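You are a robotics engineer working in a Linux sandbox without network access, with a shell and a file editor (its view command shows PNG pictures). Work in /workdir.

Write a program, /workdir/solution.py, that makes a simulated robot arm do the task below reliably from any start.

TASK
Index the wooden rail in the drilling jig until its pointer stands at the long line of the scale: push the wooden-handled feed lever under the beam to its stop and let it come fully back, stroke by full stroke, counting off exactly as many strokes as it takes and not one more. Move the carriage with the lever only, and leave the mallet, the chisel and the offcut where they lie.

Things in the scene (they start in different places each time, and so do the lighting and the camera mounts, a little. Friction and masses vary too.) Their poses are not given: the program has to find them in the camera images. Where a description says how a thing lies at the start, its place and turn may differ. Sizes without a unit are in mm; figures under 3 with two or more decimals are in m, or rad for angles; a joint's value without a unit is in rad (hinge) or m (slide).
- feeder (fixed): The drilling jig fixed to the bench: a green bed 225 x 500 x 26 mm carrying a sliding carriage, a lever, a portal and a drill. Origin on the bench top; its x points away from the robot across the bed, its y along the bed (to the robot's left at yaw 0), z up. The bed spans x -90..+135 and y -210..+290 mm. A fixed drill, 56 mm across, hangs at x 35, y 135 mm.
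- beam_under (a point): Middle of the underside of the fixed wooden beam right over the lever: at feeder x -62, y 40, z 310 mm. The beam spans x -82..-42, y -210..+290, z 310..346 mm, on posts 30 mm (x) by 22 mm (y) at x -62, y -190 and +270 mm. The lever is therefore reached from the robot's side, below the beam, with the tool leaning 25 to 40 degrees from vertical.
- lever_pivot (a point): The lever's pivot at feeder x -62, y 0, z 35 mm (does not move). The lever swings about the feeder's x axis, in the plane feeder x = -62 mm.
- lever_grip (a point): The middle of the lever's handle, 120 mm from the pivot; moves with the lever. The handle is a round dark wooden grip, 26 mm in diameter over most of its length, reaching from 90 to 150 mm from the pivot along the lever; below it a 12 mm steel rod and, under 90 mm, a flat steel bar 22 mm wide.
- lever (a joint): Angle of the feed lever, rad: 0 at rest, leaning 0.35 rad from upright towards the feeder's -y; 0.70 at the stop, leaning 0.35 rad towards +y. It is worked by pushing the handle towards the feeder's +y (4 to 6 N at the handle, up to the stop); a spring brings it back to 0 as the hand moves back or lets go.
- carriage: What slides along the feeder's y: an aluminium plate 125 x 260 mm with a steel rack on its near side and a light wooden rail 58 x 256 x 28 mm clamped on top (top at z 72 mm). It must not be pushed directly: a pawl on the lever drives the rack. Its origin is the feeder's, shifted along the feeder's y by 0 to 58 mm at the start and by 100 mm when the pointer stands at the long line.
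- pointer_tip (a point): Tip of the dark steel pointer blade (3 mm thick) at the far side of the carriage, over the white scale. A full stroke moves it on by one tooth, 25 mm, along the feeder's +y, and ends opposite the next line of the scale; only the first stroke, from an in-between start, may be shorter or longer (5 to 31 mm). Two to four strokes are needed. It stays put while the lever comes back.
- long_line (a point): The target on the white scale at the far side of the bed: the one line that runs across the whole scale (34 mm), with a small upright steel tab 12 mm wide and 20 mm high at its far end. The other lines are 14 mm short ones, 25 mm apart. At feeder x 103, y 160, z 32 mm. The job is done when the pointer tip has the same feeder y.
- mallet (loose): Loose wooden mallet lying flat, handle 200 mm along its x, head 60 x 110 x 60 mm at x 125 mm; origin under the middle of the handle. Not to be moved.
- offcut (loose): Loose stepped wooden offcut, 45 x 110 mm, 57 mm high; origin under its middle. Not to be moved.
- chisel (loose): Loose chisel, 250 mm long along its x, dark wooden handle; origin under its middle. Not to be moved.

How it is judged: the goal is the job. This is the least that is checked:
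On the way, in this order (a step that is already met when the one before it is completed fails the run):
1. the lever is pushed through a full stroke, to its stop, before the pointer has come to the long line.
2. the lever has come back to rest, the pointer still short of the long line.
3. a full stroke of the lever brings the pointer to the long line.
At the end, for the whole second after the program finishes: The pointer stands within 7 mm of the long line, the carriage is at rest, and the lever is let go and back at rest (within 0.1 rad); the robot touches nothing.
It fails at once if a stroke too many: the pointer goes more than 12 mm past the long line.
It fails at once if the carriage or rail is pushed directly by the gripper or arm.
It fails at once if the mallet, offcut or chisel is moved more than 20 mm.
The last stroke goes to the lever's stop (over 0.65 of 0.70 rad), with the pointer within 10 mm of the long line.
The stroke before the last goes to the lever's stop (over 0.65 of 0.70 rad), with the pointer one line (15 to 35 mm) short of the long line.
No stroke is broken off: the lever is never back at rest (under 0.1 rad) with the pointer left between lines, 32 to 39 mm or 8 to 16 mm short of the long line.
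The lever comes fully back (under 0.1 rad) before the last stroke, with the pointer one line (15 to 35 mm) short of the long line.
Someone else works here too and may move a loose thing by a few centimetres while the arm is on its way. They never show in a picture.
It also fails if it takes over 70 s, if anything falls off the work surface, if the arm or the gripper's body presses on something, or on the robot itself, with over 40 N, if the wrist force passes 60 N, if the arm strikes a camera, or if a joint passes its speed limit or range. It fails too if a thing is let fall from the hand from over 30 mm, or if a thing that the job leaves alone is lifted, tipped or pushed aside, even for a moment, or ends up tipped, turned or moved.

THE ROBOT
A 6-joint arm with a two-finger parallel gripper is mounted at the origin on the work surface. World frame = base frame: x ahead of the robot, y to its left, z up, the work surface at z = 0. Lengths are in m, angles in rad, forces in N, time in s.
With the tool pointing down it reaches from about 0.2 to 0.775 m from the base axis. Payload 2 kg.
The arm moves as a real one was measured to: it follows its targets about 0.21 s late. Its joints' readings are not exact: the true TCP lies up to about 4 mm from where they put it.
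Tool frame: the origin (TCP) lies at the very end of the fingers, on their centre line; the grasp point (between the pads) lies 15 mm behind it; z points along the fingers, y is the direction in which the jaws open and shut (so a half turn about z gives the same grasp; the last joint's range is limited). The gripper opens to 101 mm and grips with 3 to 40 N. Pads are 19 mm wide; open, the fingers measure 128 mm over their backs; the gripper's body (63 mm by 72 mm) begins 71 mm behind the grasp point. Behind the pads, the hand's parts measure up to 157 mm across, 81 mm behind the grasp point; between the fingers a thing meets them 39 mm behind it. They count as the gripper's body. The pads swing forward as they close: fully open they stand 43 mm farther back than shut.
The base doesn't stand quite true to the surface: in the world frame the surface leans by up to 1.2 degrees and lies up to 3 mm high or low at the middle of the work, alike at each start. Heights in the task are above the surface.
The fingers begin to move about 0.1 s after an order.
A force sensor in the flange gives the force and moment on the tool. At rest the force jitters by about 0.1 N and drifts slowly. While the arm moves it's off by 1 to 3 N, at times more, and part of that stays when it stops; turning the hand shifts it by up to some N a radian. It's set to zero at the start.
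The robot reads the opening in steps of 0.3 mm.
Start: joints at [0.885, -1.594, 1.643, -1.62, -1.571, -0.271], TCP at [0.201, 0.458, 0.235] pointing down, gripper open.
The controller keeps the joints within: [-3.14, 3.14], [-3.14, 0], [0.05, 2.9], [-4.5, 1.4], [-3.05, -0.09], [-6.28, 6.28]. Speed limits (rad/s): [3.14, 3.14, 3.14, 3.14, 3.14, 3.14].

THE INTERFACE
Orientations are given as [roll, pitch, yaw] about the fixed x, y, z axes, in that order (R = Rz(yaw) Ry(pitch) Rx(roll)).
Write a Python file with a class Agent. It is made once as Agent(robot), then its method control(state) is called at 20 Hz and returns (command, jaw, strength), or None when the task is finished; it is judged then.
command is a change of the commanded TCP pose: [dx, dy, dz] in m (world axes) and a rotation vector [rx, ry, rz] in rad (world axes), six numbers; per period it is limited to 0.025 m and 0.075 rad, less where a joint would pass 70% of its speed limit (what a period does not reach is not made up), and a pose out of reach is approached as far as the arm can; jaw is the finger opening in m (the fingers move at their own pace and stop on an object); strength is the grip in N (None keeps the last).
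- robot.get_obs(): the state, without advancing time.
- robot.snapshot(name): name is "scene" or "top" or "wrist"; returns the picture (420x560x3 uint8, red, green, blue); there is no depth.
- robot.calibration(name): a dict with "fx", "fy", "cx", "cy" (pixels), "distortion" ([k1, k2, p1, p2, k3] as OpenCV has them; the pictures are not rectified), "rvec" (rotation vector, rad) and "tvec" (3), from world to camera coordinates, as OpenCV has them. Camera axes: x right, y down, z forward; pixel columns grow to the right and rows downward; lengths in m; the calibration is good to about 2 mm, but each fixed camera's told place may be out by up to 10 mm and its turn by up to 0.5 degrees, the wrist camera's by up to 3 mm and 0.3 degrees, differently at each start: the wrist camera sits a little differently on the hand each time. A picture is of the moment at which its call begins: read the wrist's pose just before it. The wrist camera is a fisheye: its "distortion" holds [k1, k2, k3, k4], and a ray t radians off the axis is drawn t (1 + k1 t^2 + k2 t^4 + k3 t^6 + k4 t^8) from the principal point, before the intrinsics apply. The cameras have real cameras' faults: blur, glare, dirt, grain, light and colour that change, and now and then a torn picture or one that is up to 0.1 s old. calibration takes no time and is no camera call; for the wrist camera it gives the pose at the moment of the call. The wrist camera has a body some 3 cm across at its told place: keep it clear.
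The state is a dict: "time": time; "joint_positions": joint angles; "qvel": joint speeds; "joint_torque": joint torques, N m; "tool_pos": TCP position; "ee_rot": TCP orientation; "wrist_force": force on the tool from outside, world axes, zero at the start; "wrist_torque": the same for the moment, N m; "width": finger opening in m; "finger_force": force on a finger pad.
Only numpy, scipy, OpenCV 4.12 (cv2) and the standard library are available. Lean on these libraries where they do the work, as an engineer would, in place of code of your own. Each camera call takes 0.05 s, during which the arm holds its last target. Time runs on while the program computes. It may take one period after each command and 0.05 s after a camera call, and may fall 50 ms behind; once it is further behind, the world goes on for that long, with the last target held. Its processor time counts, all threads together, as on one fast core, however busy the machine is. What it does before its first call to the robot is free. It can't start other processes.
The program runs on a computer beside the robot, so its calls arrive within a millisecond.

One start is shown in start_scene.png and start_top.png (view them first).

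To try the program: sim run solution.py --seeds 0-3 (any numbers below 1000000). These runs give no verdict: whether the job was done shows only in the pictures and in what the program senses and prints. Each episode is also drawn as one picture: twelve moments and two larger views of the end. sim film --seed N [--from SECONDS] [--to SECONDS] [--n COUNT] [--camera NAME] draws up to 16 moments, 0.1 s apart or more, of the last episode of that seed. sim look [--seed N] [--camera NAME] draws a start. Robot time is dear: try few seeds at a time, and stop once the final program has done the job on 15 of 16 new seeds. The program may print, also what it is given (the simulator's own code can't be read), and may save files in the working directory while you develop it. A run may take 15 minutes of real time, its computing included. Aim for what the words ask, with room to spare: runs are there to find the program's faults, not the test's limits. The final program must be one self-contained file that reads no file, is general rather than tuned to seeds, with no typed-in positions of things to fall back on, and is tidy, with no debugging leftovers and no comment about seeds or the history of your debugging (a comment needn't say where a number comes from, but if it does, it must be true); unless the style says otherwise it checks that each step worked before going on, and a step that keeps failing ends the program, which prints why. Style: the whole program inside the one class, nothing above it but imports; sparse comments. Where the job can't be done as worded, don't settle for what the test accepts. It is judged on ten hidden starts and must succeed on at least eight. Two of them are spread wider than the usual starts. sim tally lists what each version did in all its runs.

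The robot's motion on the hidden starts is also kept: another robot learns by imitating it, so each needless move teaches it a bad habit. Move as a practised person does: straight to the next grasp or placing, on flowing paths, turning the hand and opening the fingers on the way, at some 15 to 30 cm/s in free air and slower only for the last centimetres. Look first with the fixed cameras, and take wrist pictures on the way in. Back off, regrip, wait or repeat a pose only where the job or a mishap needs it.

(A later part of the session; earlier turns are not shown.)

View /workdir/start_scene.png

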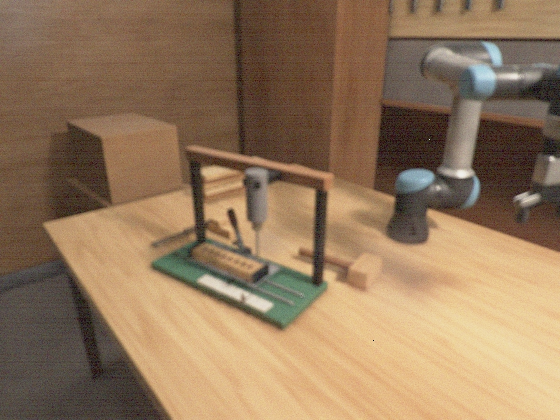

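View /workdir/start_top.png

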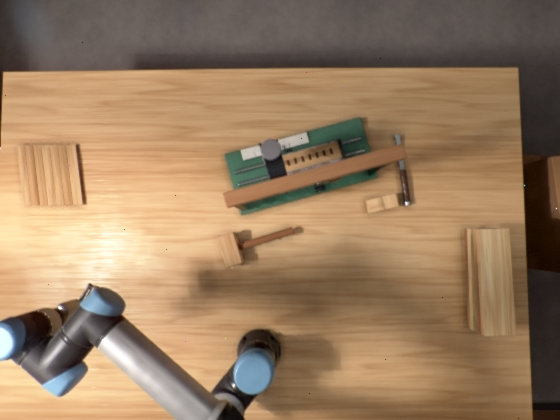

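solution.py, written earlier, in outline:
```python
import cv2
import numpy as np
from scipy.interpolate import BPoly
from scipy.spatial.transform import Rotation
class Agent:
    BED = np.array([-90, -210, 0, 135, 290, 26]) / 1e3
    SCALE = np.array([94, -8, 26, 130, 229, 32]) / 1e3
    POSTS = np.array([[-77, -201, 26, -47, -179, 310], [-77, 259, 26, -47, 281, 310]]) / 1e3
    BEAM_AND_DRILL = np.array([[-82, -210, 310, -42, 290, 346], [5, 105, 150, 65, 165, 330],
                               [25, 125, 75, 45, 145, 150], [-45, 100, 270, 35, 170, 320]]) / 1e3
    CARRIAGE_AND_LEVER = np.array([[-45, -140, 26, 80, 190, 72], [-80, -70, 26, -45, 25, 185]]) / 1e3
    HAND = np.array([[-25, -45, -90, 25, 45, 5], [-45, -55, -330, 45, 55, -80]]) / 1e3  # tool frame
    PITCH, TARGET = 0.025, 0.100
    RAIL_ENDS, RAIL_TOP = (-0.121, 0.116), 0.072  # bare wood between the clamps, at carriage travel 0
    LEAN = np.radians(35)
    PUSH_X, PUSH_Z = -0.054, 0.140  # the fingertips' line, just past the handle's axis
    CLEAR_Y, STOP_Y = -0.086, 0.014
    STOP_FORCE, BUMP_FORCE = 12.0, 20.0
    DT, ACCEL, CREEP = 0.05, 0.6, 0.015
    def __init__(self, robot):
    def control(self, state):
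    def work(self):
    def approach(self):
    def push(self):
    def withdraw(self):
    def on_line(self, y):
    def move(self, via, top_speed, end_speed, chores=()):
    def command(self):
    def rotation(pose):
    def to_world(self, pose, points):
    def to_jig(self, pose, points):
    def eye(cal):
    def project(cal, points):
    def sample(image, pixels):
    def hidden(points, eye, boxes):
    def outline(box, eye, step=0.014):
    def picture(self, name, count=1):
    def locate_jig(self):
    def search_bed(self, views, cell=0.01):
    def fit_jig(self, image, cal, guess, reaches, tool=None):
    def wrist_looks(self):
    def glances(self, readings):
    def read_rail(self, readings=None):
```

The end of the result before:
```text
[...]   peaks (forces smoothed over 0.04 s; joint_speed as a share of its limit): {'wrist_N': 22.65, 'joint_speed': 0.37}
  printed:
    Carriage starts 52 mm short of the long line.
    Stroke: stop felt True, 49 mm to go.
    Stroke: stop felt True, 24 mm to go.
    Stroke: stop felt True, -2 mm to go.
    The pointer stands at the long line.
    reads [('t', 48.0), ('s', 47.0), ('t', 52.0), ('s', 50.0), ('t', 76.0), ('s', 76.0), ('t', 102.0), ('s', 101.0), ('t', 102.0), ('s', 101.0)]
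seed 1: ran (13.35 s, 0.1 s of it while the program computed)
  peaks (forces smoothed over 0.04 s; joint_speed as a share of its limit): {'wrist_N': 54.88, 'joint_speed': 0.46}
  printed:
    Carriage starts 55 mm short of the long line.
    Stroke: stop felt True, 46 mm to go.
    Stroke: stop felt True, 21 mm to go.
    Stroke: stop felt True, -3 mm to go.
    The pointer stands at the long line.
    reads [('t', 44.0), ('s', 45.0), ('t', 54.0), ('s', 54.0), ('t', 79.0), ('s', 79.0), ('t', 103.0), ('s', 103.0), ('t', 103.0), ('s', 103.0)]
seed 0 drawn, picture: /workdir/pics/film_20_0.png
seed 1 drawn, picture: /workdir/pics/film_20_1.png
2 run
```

```bash
cd /workdir; cat > an.py <<'E'
import pickle,sys,numpy as np,cv2
from solution import Agent
np.set_printoptions(linewidth=200,suppress=True,precision=1)
a=Agent(None)
for s in sys.argv[2:]:
    d=pickle.load(open(f'data/run{s}.pkl','rb'));print('seed',s)
    for t,k,g,p,m,c in d['fits']: print(round(t,2),d['pics'][k][0],p*1e3,round(m,2),round(c,3),'handle',a.to_world(p,a.on_line(-.03))*1e3)
    if sys.argv[1]=='f':
      for st,pl,j,sp,c in d['log']:
        if 4<st['time']<9.5: print(round(st['time'],2),pl*1e3,a.to_jig(j,st['tool_pos'])*1e3,a.rotation(j).inv().apply(st['wrist_force']),round(st['width']*1e3,1))
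    ims=[]
    for t,k,g,p,m,c in d['fits']:
        n,o,cal,im=d['pics'][k]
        if n!='wrist': continue
        im=cv2.resize(im,None,fx=2,fy=2);eye=a.to_jig(p,a.eye(cal))
        P=np.vstack([a.outline(b,eye)[:,:3] for b in [a.BED,a.SCALE,*a.POSTS]]+[[[-.062,-r*np.sin(.35),.035+r*np.cos(.35)] for r in (0,.09,.12,.15)]])
        for q in a.project(cal,a.to_world(p,P)): cv2.circle(im,tuple((q*2+.5).round().astype(int).tolist()),2,(0,0,255),-1)
        ims.append(im[:,:,::-1])
    ims=[ims[i] for i in np.linspace(0,len(ims)-1,4).astype(int)]
    cv2.imwrite(f'w{s}.png',np.vstack([np.hstack(ims[:2]),np.hstack(ims[2:])]))
E
python3 an.py n 0; python3 an.py f 1
```

View /workdir/w1.png

View /workdir/pics/film_20_1.png

```text
seed 0
0.4 scene [551.  -74.9   6.1   2.7  -7.4 -51.8] 0.87 0.02 handle [ 494.4 -102.4  145.6]
0.4 scene [538.6 -85.3  -2.2   3.5  -3.7 -35. ] 0.75 0.018 handle [ 483.  -113.8  137.5]
2.55 wrist [554.3 -78.6   1.   -0.8  -4.9 -46.1] 0.69 0.013 handle [ 498.3 -106.   140.8]
2.75 wrist [552.4 -78.7   1.6  -3.3  -6.4 -46.6] 0.74 0.013 handle [ 496.2 -105.6  141.4]
2.95 wrist [552.7 -79.    2.4  -8.8  -9.6 -51.9] 0.72 0.013 handle [ 495.9 -104.9  142.1]
3.15 wrist [553.3 -78.3   1.1 -13.  -10.8 -51. ] 0.7 0.016 handle [ 496.4 -103.7  140.9]
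3.35 wrist [554.6 -74.2  -3.6 -16.1  -9.  -51.5] 0.75 0.011 handle [498.  -99.1 136.4]
3.55 wrist [554.3 -74.3  -3.7 -15.9  -8.7 -50. ] 0.61 0.007 handle [497.8 -99.3 136.3]
seed 1
0.4 scene [ 616.5 -117.6   -1.     0.5   -6.   398.7] 0.92 0.021 handle [ 577.6 -166.6  138.6]
0.4 scene [ 628.  -133.2   -6.2    1.1   -4.4  406.3] 0.85 0.023 handle [ 589.7 -182.5  133.5]
3.05 wrist [ 633.1 -126.7   -7.3   -3.4   -4.4  404.6] 0.89 0.011 handle [ 594.5 -175.3  132.6]
3.25 wrist [ 632.5 -123.2   -8.5   -9.7   -7.2  399.3] 0.95 0.012 handle [ 592.9 -171.   131.4]
3.45 wrist [ 632.1 -118.8   -9.   -10.2   -9.1  401.9] 0.89 0.015 handle [ 592.4 -166.7  130.8]
3.65 wrist [ 632.1 -114.7   -9.7  -12.7   -8.9  408.3] 0.84 0.015 handle [ 592.6 -162.5  130.1]
3.85 wrist [ 630.5 -110.    -9.9  -13.6   -8.1  406.4] 0.74 0.01 handle [ 590.9 -157.6  130.1]
4.05 wrist [ 629.1 -108.4  -11.2  -15.6   -8.6  406.5] 0.51 0.013 handle [ 589.3 -155.8  128.8]
4.1 [ -66.5 -100.1  143.2] [-101.   -86.   153.3] [0.6 1.9 0.8] -0.0
4.15 [-60.2 -97.8 141.6] [-95.1 -91.5 151.4] [0.2 1.8 1.8] -0.0
4.2 [-56.3 -93.9 140.6] [-88.7 -95.6 149.5] [-0.6  1.1  1.4] -0.0
4.25 [-54.6 -90.  140.1] [-81.9 -98.1 147.6] [-0.3  1.3  1.4] -0.0
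4.3 [-54. -87. 140.] [-75.2 -98.8 145.6] [0.9 1.4 1.4] -0.0
4.35 [-54. -86. 140.] [-69.2 -97.9 143.9] [0.6 2.2 1.1] -0.0
4.4 [-54. -82. 140.] [-64.5 -95.9 142.7] [0.9 1.7 1.9] -0.0
4.45 [-54.  -76.5 140. ] [-60.9 -93.4 141.7] [0.5 1.5 1.4] -0.0
4.5 [-54.  -69.5 140. ] [-58.5 -90.8 141.1] [1.2 1.3 2. ] -0.0
4.55 [-54. -62. 140.] [-56.9 -87.9 140.7] [1.6 2.2 1.7] -0.0
4.6 [-54.  -54.5 140. ] [-55.9 -84.1 140.4] [0.6 1.1 2.2] -0.0
4.65 [-54. -47. 140.] [-55.2 -79.5 140.4] [ 0.5 -2.1  3. ] -0.0
4.7 [-54.  -39.5 140. ] [-54.7 -74.  140.5] [ 0.5 -2.   2.5] -0.0
4.75 [-54. -32. 140.] [-54.4 -67.7 140.5] [ 1.2 -1.4  4.3] -0.0
4.8 [-54.  -24.5 140. ] [-54.2 -61.  140.6] [ 1.4 -1.1  4. ] -0.0
4.85 [-54. -17. 140.] [-54.  -54.  140.6] [ 0.9 -2.1  4.4] -0.0
4.9 [-54. -10. 140.] [-53.9 -46.8 140.6] [ 0.4 -0.4  4.1] -0.0
4.95 [-54.   -4.4 140. ] [-53.9 -39.4 140.7] [ 0.  -1.8  3.8] -0.0
5.0 [-54.   -0.1 140. ] [-53.8 -32.1 140.7] [-0.6 -1.1  5.2] -0.0
5.05 [-54.   3. 140.] [-53.7 -24.9 140.7] [-0.2 -0.3  5. ] -0.0
5.1 [-54.    4.9 140. ] [-53.7 -18.2 140.7] [ 2.9 -0.3  2.6] -0.0
5.15 [-54.    5.9 140. ] [-53.8 -12.3 140.5] [ 4.1 -2.1 -1.1] -0.0
5.2 [-54.   6. 140.] [-53.9  -7.2 140.2] [ 4.5 -3.  -3.1] -0.0
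5.25 [-54.    6.8 140. ] [-54.   -3.2 140.1] [ 3.3 -2.7 -3. ] -0.0
5.3 [-54.    7.5 140. ] [-54.   -0.3 140.1] [ 5.  -9.4 -4.5] -0.0
5.35 [-54.   6. 140.] [-54.3   0.8 140.2] [ 14.1 -24.5 -14.8] -0.0
5.4 [-54.   3. 140.] [-54.4   1.6 140.3] [ 19.4 -33.  -19.1] -0.0
5.5 [-54.   -1.5 140. ] [-54.6   2.2 140.5] [ 25.7 -40.9 -24.5] -0.0
5.55 [-54.   -7.5 140. ] [-54.6   2.  140.5] [ 25.2 -38.5 -23.3] -0.0
5.65 [-54. -15. 140.] [-54.4   0.6 140.4] [ 11.  -17.9  -9. ] -0.0
5.7 [-54.  -22.5 140. ] [-54.2  -0.5 140.2] [ 4.2 -5.7 -1.1] -0.0
5.75 [-54. -30. 140.] [-54.   -2.6 140.2] [1.4 1.3 3.5] -0.0
5.8 [-54.  -37.5 140. ] [-53.9  -6.6 140.4] [0.8 0.9 3.6] -0.0
5.85 [-54. -45. 140.] [-53.8 -11.9 140.5] [0.3 0.7 4.1] -0.0
5.9 [-54.  -52.5 140. ] [-53.7 -18.  140.6] [0.3 1.8 3.9] -0.0
5.95 [-54. -60. 140.] [-53.7 -24.7 140.6] [-0.3  1.3  3.1] -0.0
6.0 [-54.  -67.5 140. ] [-53.8 -31.6 140.5] [-0.   0.2  1.2] -0.0
6.05 [-54.  -73.6 140. ] [-53.9 -38.6 140.2] [1.1 0.3 0.2] 0.0
6.1 [-54.  -78.4 140. ] [-53.9 -45.8 140.1] [ 0.2  1.7 -1.1] 0.0
6.15 [-54.  -81.9 140. ] [-54. -53. 140.] [ 0.8  1.3 -0.2] 0.0
6.2 [-54.  -84.2 140. ] [-54.  -59.9 140. ] [ 0.2  2.2 -0.1] 0.0
6.25 [-54.  -85.5 140. ] [-54.  -66.1 140. ] [ 0.9  1.6 -0.3] 0.0
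6.3 [-54. -86. 140.] [-54.  -71.4 139.9] [ 1.   1.2 -1.2] 0.0
6.35 [-54. -86. 140.] [-54.1 -75.8 139.8] [ 0.1  0.6 -1.5] 0.0
6.4 [-54. -84. 140.] [-54.1 -79.1 139.8] [ 0.6  1.8 -0.1] 0.0
6.45 [-54.  -80.5 140. ] [-54.1 -81.5 139.8] [ 1.3  1.2 -0.8] 0.0
6.5 [-54.  -75.5 140. ] [-54.1 -83.  139.8] [1.1 1.  0.9] 0.0
6.55 [-54. -69. 140.] [-54.  -83.3 139.9] [1.5 1.7 1.5] 0.0
6.6 [-54.  -61.5 140. ] [-54.  -82.4 139.9] [ 1.4 -1.4  2. ] -0.0
6.65 [-54. -54. 140.] [-54.  -80.4 140.2] [ 1.3 -1.2  3.4] -0.0
6.7 [-54.  -46.5 140. ] [-54.  -76.8 140.3] [-0.4 -2.1  3.6] -0.0
6.75 [-54. -39. 140.] [-54.  -71.9 140.4] [ 1.  -1.8  3.3] -0.0
6.8 [-54.  -31.5 140. ] [-53.9 -66.2 140.4] [ 1.5 -1.2  2.7] -0.0
6.85 [-54. -24. 140.] [-53.9 -59.8 140.5] [ 0.9 -0.9  3.3] -0.0
6.9 [-54.  -17.2 140. ] [-53.8 -53.1 140.6] [ 1.  -4.9  6. ] -0.0
6.95 [-54.  -11.8 140. ] [-53.8 -46.2 140.8] [-0.  -1.6  6.1] -0.0
7.0 [-54.   -7.7 140. ] [-53.7 -39.  140.9] [ 0.7 -3.2  6.4] -0.0
7.05 [-54.   -4.8 140. ] [-53.7 -32.1 141. ] [ 1.3 -3.3  6.2] -0.0
7.1 [-54.  -3. 140.] [-53.6 -25.6 141.1] [ 0.  -1.9  7.8] -0.0
7.15 [-54.   -2.2 140. ] [-53.6 -19.8 141.1] [ 2.5 -1.4  4.2] -0.0
7.2 [-54.   -2.2 140. ] [-53.7 -14.8 140.9] [ 2.9 -2.5  2.3] -0.0
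7.25 [-54.   -1.4 140. ] [-53.7 -10.9 140.6] [ 4.2 -2.2 -0.8] -0.0
7.3 [-54.   -0.7 140. ] [-53.8  -8.  140.4] [ 5.1 -3.  -2.5] -0.0
7.35 [-54.    0.1 140. ] [-53.9  -5.9 140.3] [ 4.9 -3.7 -2.3] -0.0
7.4 [-54.    0.8 140. ] [-53.9  -4.4 140.2] [ 5.4 -3.8 -2.6] -0.0
7.45 [-54.    1.6 140. ] [-54.   -3.3 140.1] [ 5.  -3.2 -3.1] -0.0
7.5 [-54.    2.3 140. ] [-54.   -2.2 140.1] [ 4.9 -3.2 -2.5] -0.0
7.55 [-54.    3.1 140. ] [-54.   -1.3 140.1] [ 4.4 -3.7 -2.5] -0.0
7.6 [-54.    3.8 140. ] [-54.1  -0.6 140.1] [ 7.  -8.1 -5.1] -0.0
7.65 [-54.    2.3 140. ] [-54.1  -0.2 140.1] [ 10.3 -13.8  -8.7] -0.0
7.7 [-54.   -0.7 140. ] [-54.2   0.3 140.1] [ 13.5 -18.3 -11.5] -0.0
7.8 [-54.   -5.2 140. ] [-54.3   0.6 140.2] [ 16.2 -21.6 -13.2] -0.0
7.85 [-54.  -11.2 140. ] [-54.3   0.3 140.2] [ 14.6 -18.2 -11.7] -0.0
7.95 [-54.  -18.7 140. ] [-54.1  -1.3 140.1] [ 3.9 -1.4  0.3] -0.0
8.0 [-54.  -26.2 140. ] [-54.   -2.9 140.1] [2.  0.4 2.8] -0.0
8.05 [-54.  -33.7 140. ] [-53.9  -5.9 140.3] [0.  2.  3.9] -0.0
8.1 [-54.  -41.2 140. ] [-53.8 -10.2 140.5] [0.5 1.  4.7] -0.0
8.15 [-54.  -48.7 140. ] [-53.8 -15.6 140.6] [1.  1.1 4.2] -0.0
8.2 [-54.  -56.2 140. ] [-53.8 -21.7 140.6] [0.7 1.7 3.5] -0.0
8.25 [-54.  -63.7 140. ] [-53.8 -28.3 140.5] [-0.7  1.3  3.2] -0.0
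8.3 [-54.  -70.5 140. ] [-53.9 -35.2 140.3] [1.1 1.1 0. ] 0.0
8.35 [-54. -76. 140.] [-53.9 -42.2 140.1] [-0.7  1.3 -0.4] 0.0
8.4 [-54.  -80.2 140. ] [-54.  -49.4 140. ] [ 1.2  1.1 -0.3] 0.0
8.45 [-54.  -83.1 140. ] [-54.  -56.4 140. ] [ 1.3  1.  -0.8] 0.0
8.5 [-54.  -84.9 140. ] [-54. -63. 140.] [ 0.9  0.9 -0.7] 0.0
8.55 [-54.  -85.8 140. ] [-54.  -68.8 139.9] [ 0.7  1.2 -0.1] 0.0
8.6 [-54. -86. 140.] [-54.1 -73.6 139.9] [ 1.   2.1 -1. ] 0.0
8.65 [-54. -84. 140.] [-54.1 -77.5 139.8] [ 0.8  0.6 -1.2] 0.0
8.7 [-54.  -80.5 140. ] [-54.1 -80.3 139.8] [ 0.7  1.  -0.9] 0.0
8.75 [-54.  -75.5 140. ] [-54.1 -82.2 139.8] [ 1.3  1.2 -0.8] 0.0
8.8 [-54. -69. 140.] [-54.1 -82.8 139.8] [0.9 2.1 0.2] 0.0
8.85 [-54.  -61.5 140. ] [-54.1 -82.1 139.9] [ 1.  -0.1  1.8] 0.0
8.9 [-54. -54. 140.] [-54.1 -80.1 140.1] [ 0.1 -1.7  3.1] -0.0
8.95 [-54.  -46.5 140. ] [-54.  -76.7 140.3] [ 0.7 -1.2  2.5] -0.0
9.0 [-54. -39. 140.] [-54.  -71.9 140.3] [ 0.8 -1.9  3.2] -0.0
9.05 [-54.  -31.5 140. ] [-53.9 -66.1 140.4] [ 1.9 -1.7  3.8] -0.0
9.1 [-54. -24. 140.] [-53.9 -59.8 140.5] [ 0.1 -1.9  3.8] -0.0
9.15 [-54.  -17.4 140. ] [-53.8 -53.2 140.7] [ 1.1 -1.9  5. ] -0.0
9.2 [-54.  -12.2 140. ] [-53.8 -46.2 140.8] [ 1.3 -3.   6.4] -0.0
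9.25 [-54.   -8.2 140. ] [-53.7 -39.1 140.9] [ 0.8 -2.5  6.5] -0.0
9.3 [-54.   -5.5 140. ] [-53.7 -32.2 141. ] [ 1.2 -2.2  6.9] -0.0
9.35 [-54.   -3.8 140. ] [-53.6 -25.8 141.1] [ 0.3 -2.4  7.6] -0.0
9.4 [-54.   -3.2 140. ] [-53.6 -20.1 141.1] [ 1.7 -1.5  3.7] -0.0
9.45 [-54.   -2.4 140. ] [-53.7 -15.3 140.9] [ 3.5 -2.2  2.8] -0.0
```

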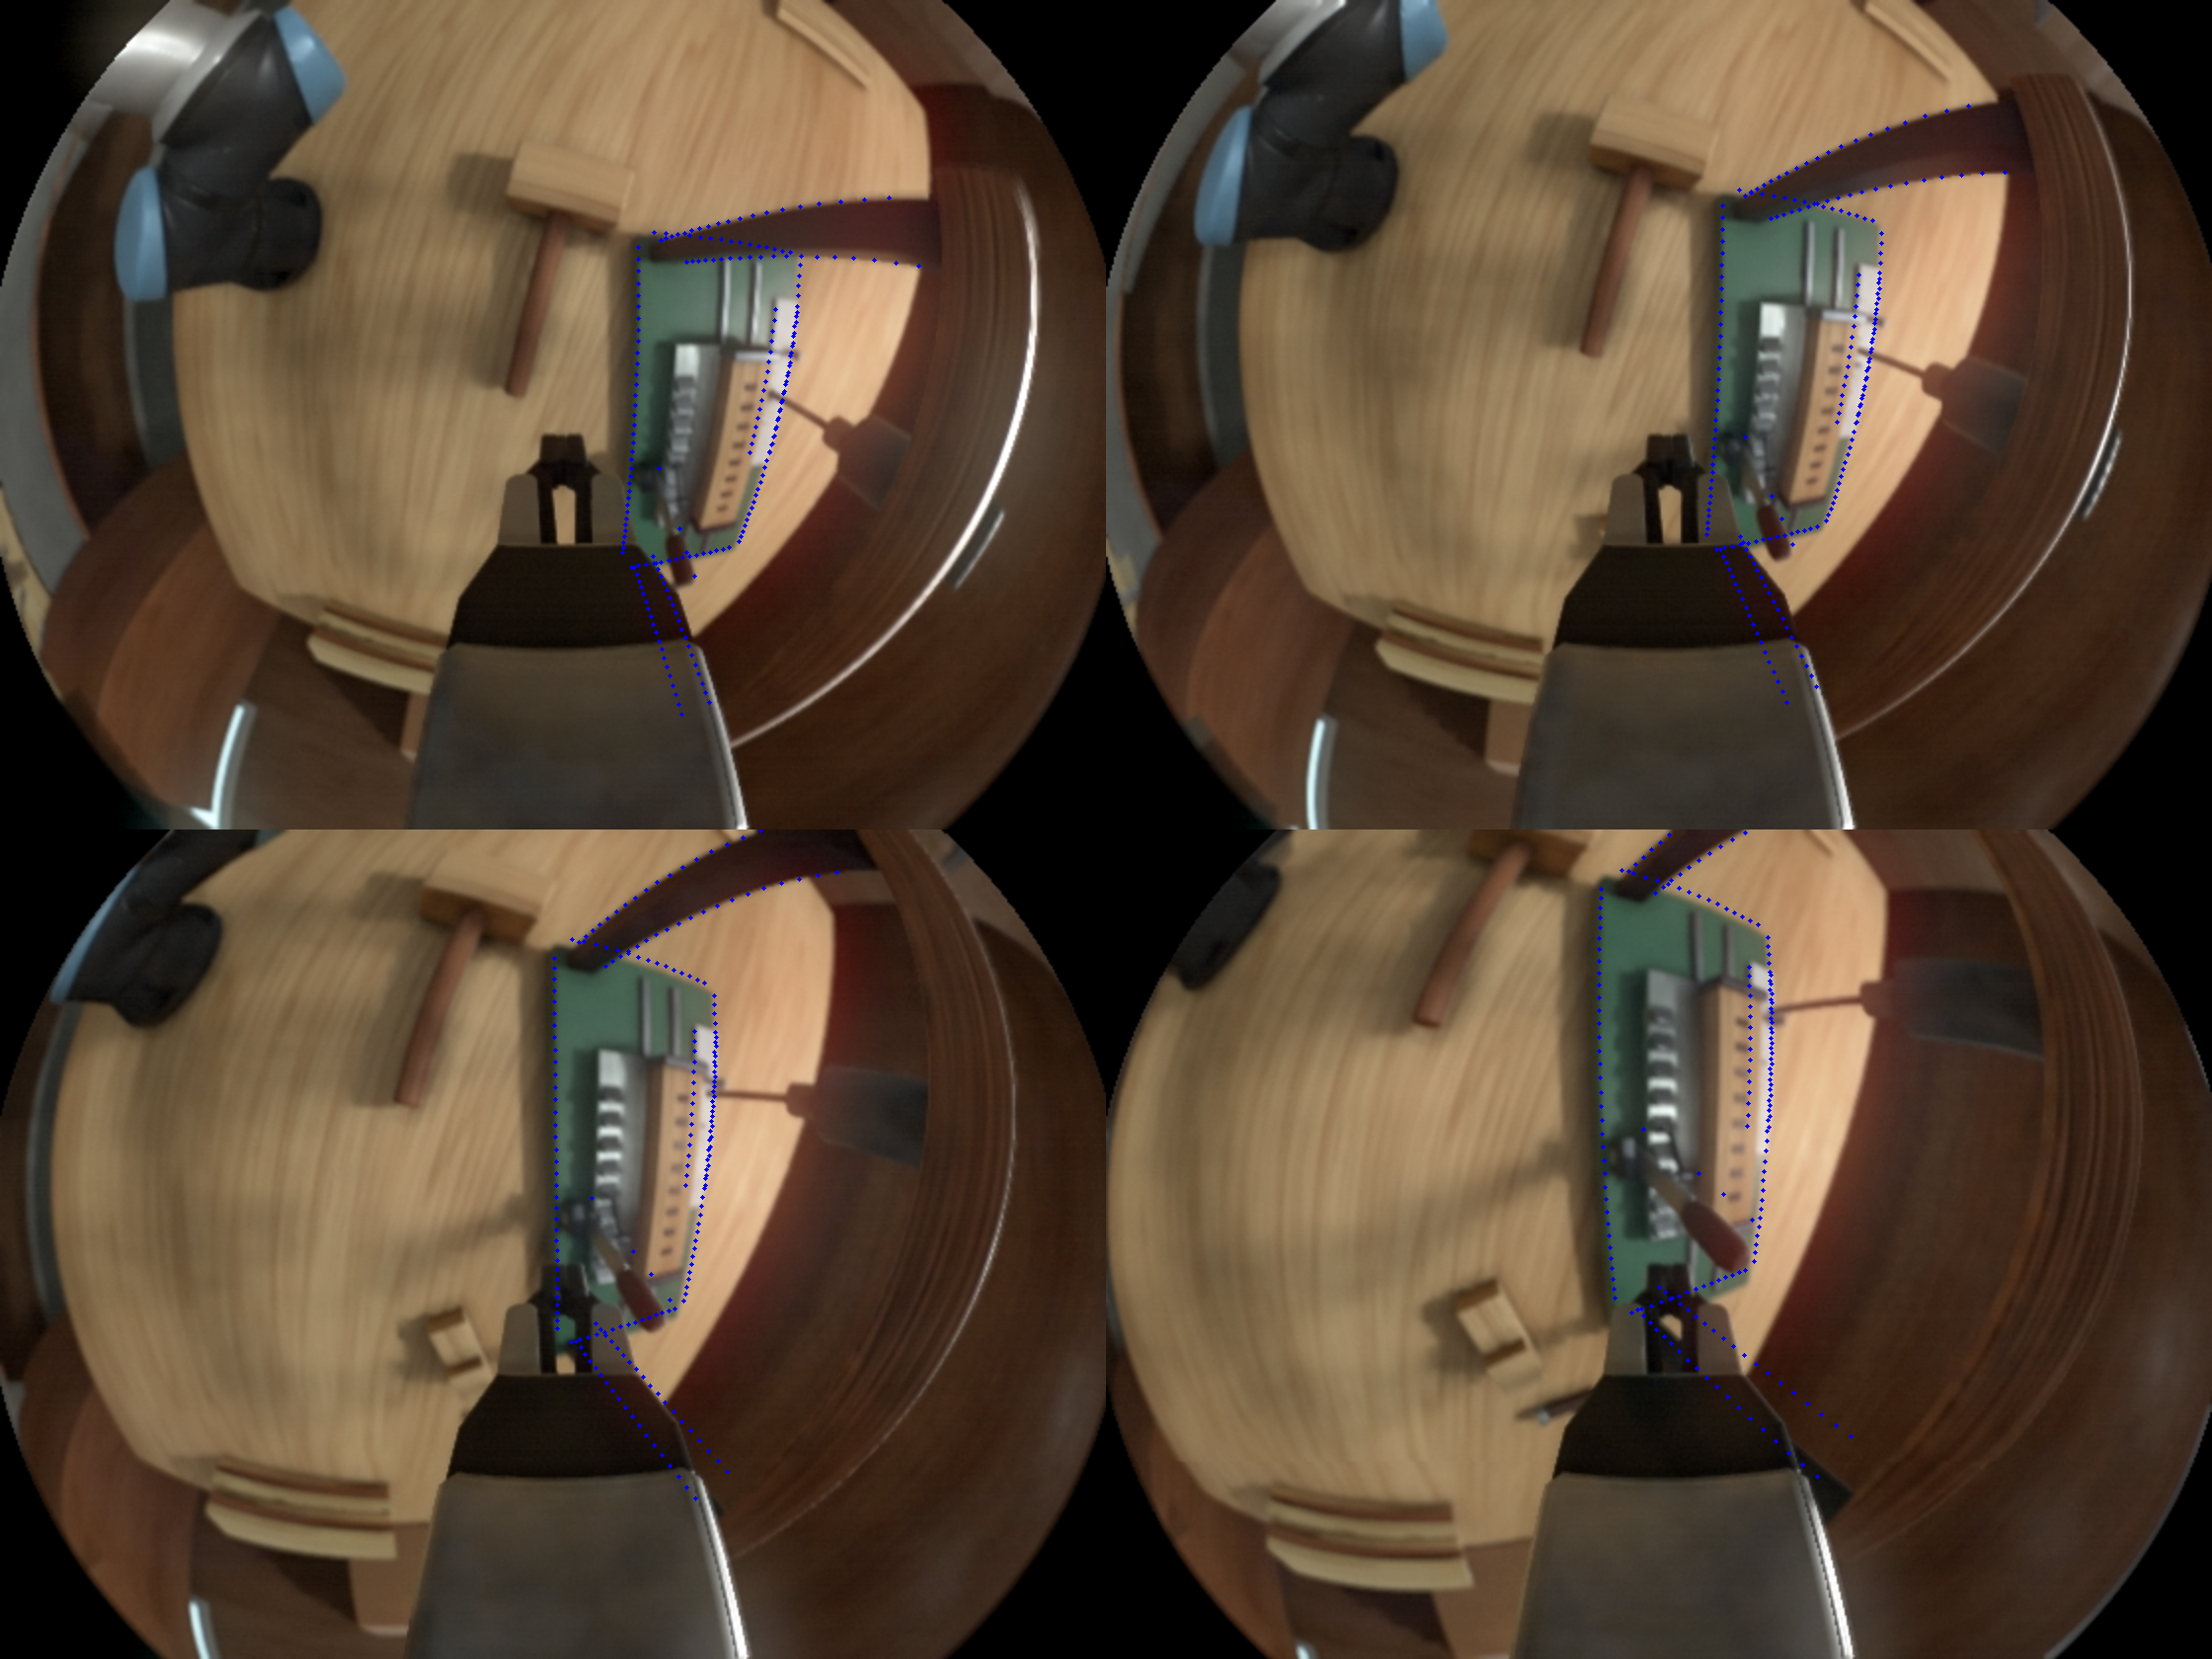

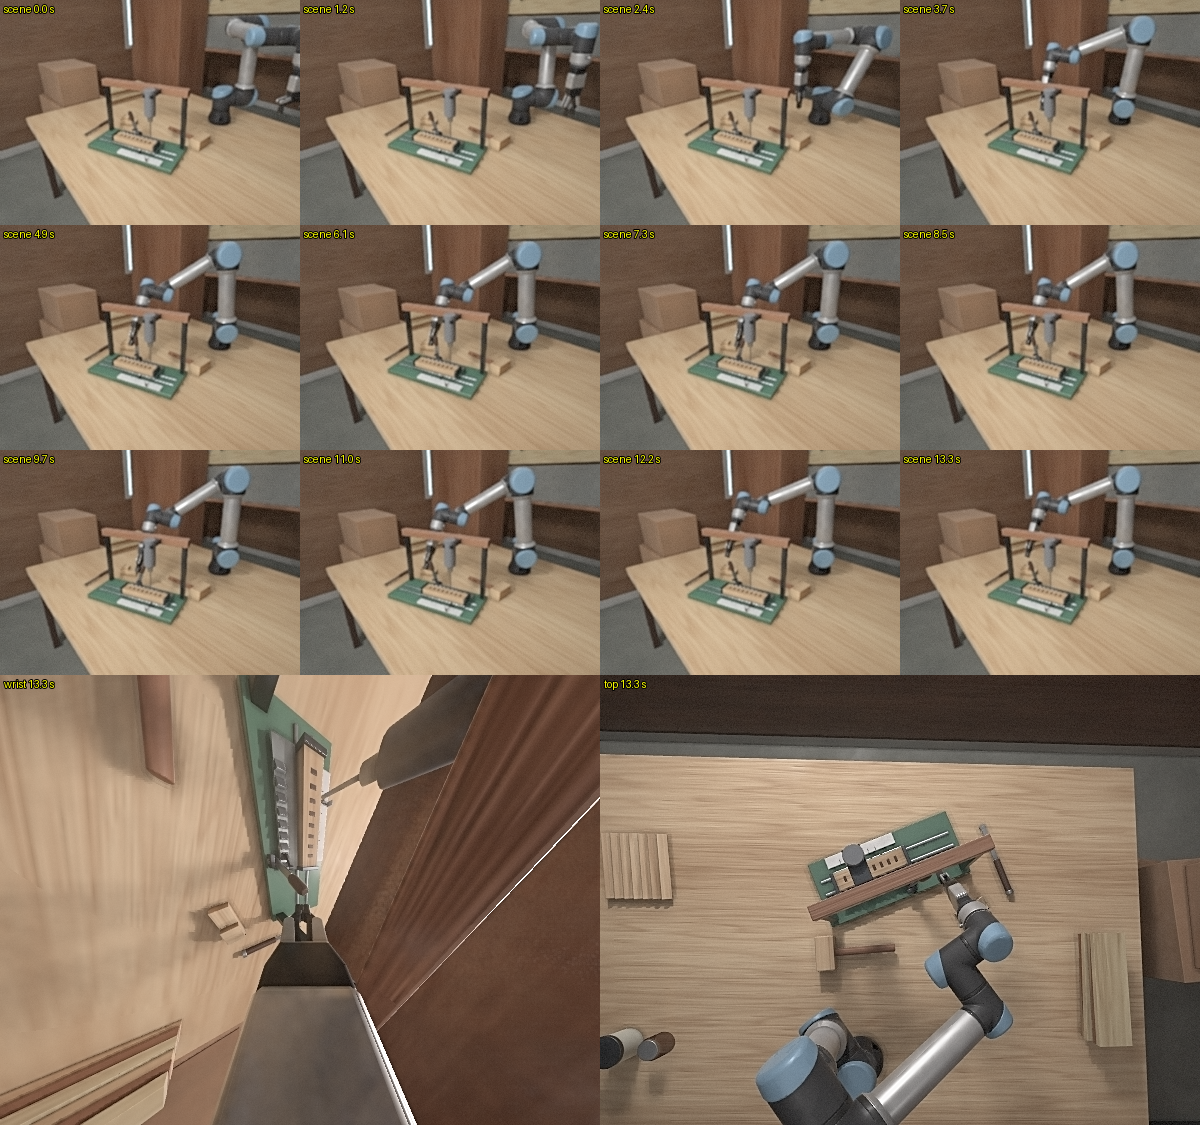

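```bash
cd /workdir; cat > z.py <<'E'
import pickle,sys,numpy as np,cv2
from solution import Agent
a=Agent(None);rows=[];R=[]
for s in (0,1):
    d=pickle.load(open(f'data/run{s}.pkl','rb'));row=[]
    W=[f for f in d['fits'] if d['pics'][f[1]][0]=='wrist'];p=W[0][3]
    for f in (W[0],W[2],W[4],W[5]):
        n,o,cal,im=d['pics'][f[1]]
        P=np.array([[-.062,-r*np.sin(.35),.035+r*np.cos(.35)] for r in (0,.09,.12,.15)]);q=a.project(cal,a.to_world(p,P))
        c=q[1].astype(int)-50;z=cv2.resize(im[c[1]:c[1]+100,c[0]:c[0]+100],None,fx=5,fy=5,interpolation=cv2.INTER_CUBIC)
        for u in q: cv2.circle(z,tuple(((u-c)*5+2).round().astype(int).tolist()),3,(0,255,255),-1)
        row.append(z)
    rows.append(np.hstack(row));row=[]
    for nm in('top','scene'):
        cal,pose=d['fixed'][nm];ims=[x[3] for x in d['pics'] if x[0]==nm]
        g=np.stack(np.meshgrid(np.arange(.14,.07,-.00025),np.arange(.25,0,-.00025),.034,indexing='ij'),-1)[:,:,0]
        out=[]
        for im in (ims[-4],ims[-1]):
            r=cv2.remap(im,a.project(cal,a.to_world(pose,g)).astype(np.float32),None,cv2.INTER_CUBIC);r[:20,60::100]=r[-20:,60::100]=(255,0,0);out.append(r[:,:1000])
        row.append(np.vstack(out))
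    R.append(np.hstack(row))
cv2.imwrite('z.png',np.vstack(rows+R)[:,:,::-1])
E
python3 z.py; python3 an.py f 0 | sed -n 10,50p
```

View /workdir/z.png

```text
4.05 [-54. -62. 140.] [-56.1 -86.9 140.4] [-1.9 -0.  -1.4] -0.0
4.1 [-54.  -54.5 140. ] [-55.3 -83.4 140.2] [-1.7 -1.1 -1.2] -0.0
4.15 [-54. -47. 140.] [-54.8 -78.7 140. ] [-2.   0.1 -1. ] -0.0
4.2 [-54.  -39.5 140. ] [-54.4 -73.2 140. ] [-1.5 -0.6 -0.4] -0.0
4.25 [-54. -32. 140.] [-54.  -67.4 140.4] [-1.4 -4.9  3.4] 0.0
4.3 [-54.  -24.5 140. ] [-53.8 -60.8 140.5] [-1.5 -3.7  1. ] 0.0
4.35 [-54. -17. 140.] [-53.7 -53.7 140.4] [-2.  -4.2  0.3] 0.0
4.4 [-54. -10. 140.] [-53.7 -46.5 140.3] [-2.5 -2.9  1. ] 0.0
4.45 [-54.   -4.4 140. ] [-53.6 -39.2 140.3] [-1.3 -2.7  0.1] 0.0
4.5 [-54.   -0.1 140. ] [-53.6 -31.8 140.2] [-1.8 -3.   0.6] 0.0
4.55 [-54.   3. 140.] [-53.6 -24.6 140.2] [-1.6 -1.7  0.4] 0.0
4.6 [-54.    4.9 140. ] [-53.6 -18.  140.3] [-2.1 -2.6  1.8] -0.0
4.65 [-54.    5.9 140. ] [-53.5 -12.2 140.4] [-1.8 -2.7  1. ] -0.0
4.7 [-54.   6. 140.] [-53.6  -7.1 140.4] [-1.7 -2.4  1.7] -0.0
4.75 [-54.    6.8 140. ] [-53.7  -3.1 140.3] [-0.7 -3.2 -0.6] -0.0
4.8 [-54.    7.5 140. ] [-53.8  -0.1 140.2] [-0.5 -2.3 -2.1] -0.0
4.85 [-54.    8.2 140. ] [-53.9   2.  140.1] [ 0.3 -3.6 -2.7] -0.0
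4.9 [-54.   9. 140.] [-53.9   3.6 140.1] [ 0.1 -3.  -3.1] -0.0
4.95 [-54.    9.8 140. ] [-54.    4.9 140. ] [-0.1 -2.9 -3.7] -0.0
5.0 [-54.   10.5 140. ] [-54.    5.7 140. ] [ 0.4 -5.5 -4.6] -0.0
5.05 [-54.   11.3 140. ] [-54.1   6.6 139.9] [ 0.9 -5.6 -4.4] -0.0
5.1 [-54.  12. 140.] [-54.1   7.5 139.9] [ 0.5 -5.8 -5. ] -0.0
5.15 [-54.   12.8 140. ] [-54.1   8.3 139.8] [ 0.1 -6.1 -5.2] -0.0
5.2 [-54.   13.5 140. ] [-54.1   9.1 139.8] [ 0.3 -6.4 -5.3] -0.0
5.25 [-54.   14.3 140. ] [-54.2   9.8 139.8] [ 0.3 -6.8 -5.2] -0.0
5.3 [-54.  15. 140.] [-54.2  10.6 139.8] [ 1.  -5.7 -5.9] 0.0
5.35 [-54.   15.8 140. ] [-54.2  11.3 139.7] [ 0.3 -5.4 -5.1] 0.0
5.4 [-54.   16.5 140. ] [-54.2  11.9 139.7] [ 1.4 -9.5 -7.2] 0.0
5.45 [-54.  15. 140.] [-54.3  12.3 139.7] [  2.5 -13.2  -7.9] -0.0
5.5 [-54.  12. 140.] [-54.3  12.6 139.7] [  3.6 -16.3 -10. ] -0.0
5.6 [-54.    7.5 140. ] [-54.4  12.9 139.7] [  4.7 -18.7 -11. ] -0.0
5.65 [-54.    1.5 140. ] [-54.4  12.7 139.7] [  4.  -16.2 -10. ] -0.0
5.75 [-54.  -6. 140.] [-54.2  11.2 139.7] [-0.3 -3.5 -3.4] 0.0
5.8 [-54.  -13.5 140. ] [-54.1   9.7 139.8] [-2.1 -1.6 -2.3] 0.0
5.85 [-54. -21. 140.] [-54.    6.8 140. ] [-2.  -1.1 -0.6] 0.0
5.9 [-54.  -28.5 140. ] [-53.9   2.5 140.1] [-2.9 -2.4  1.1] -0.0
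5.95 [-54. -36. 140.] [-53.8  -2.8 140.2] [-1.4 -1.3  0.7] -0.0
6.0 [-54.  -43.5 140. ] [-53.7  -8.9 140.2] [-1.3 -0.6  0.5] -0.0
6.05 [-54. -51. 140.] [-53.7 -15.5 140.2] [-2.2 -1.5  0. ] -0.0
6.1 [-54.  -58.5 140. ] [-53.8 -22.4 140. ] [-1.2 -0.6 -2.2] -0.0
6.15 [-54. -66. 140.] [-53.8 -29.5 139.8] [-1.4 -0.3 -1.9] -0.0
```

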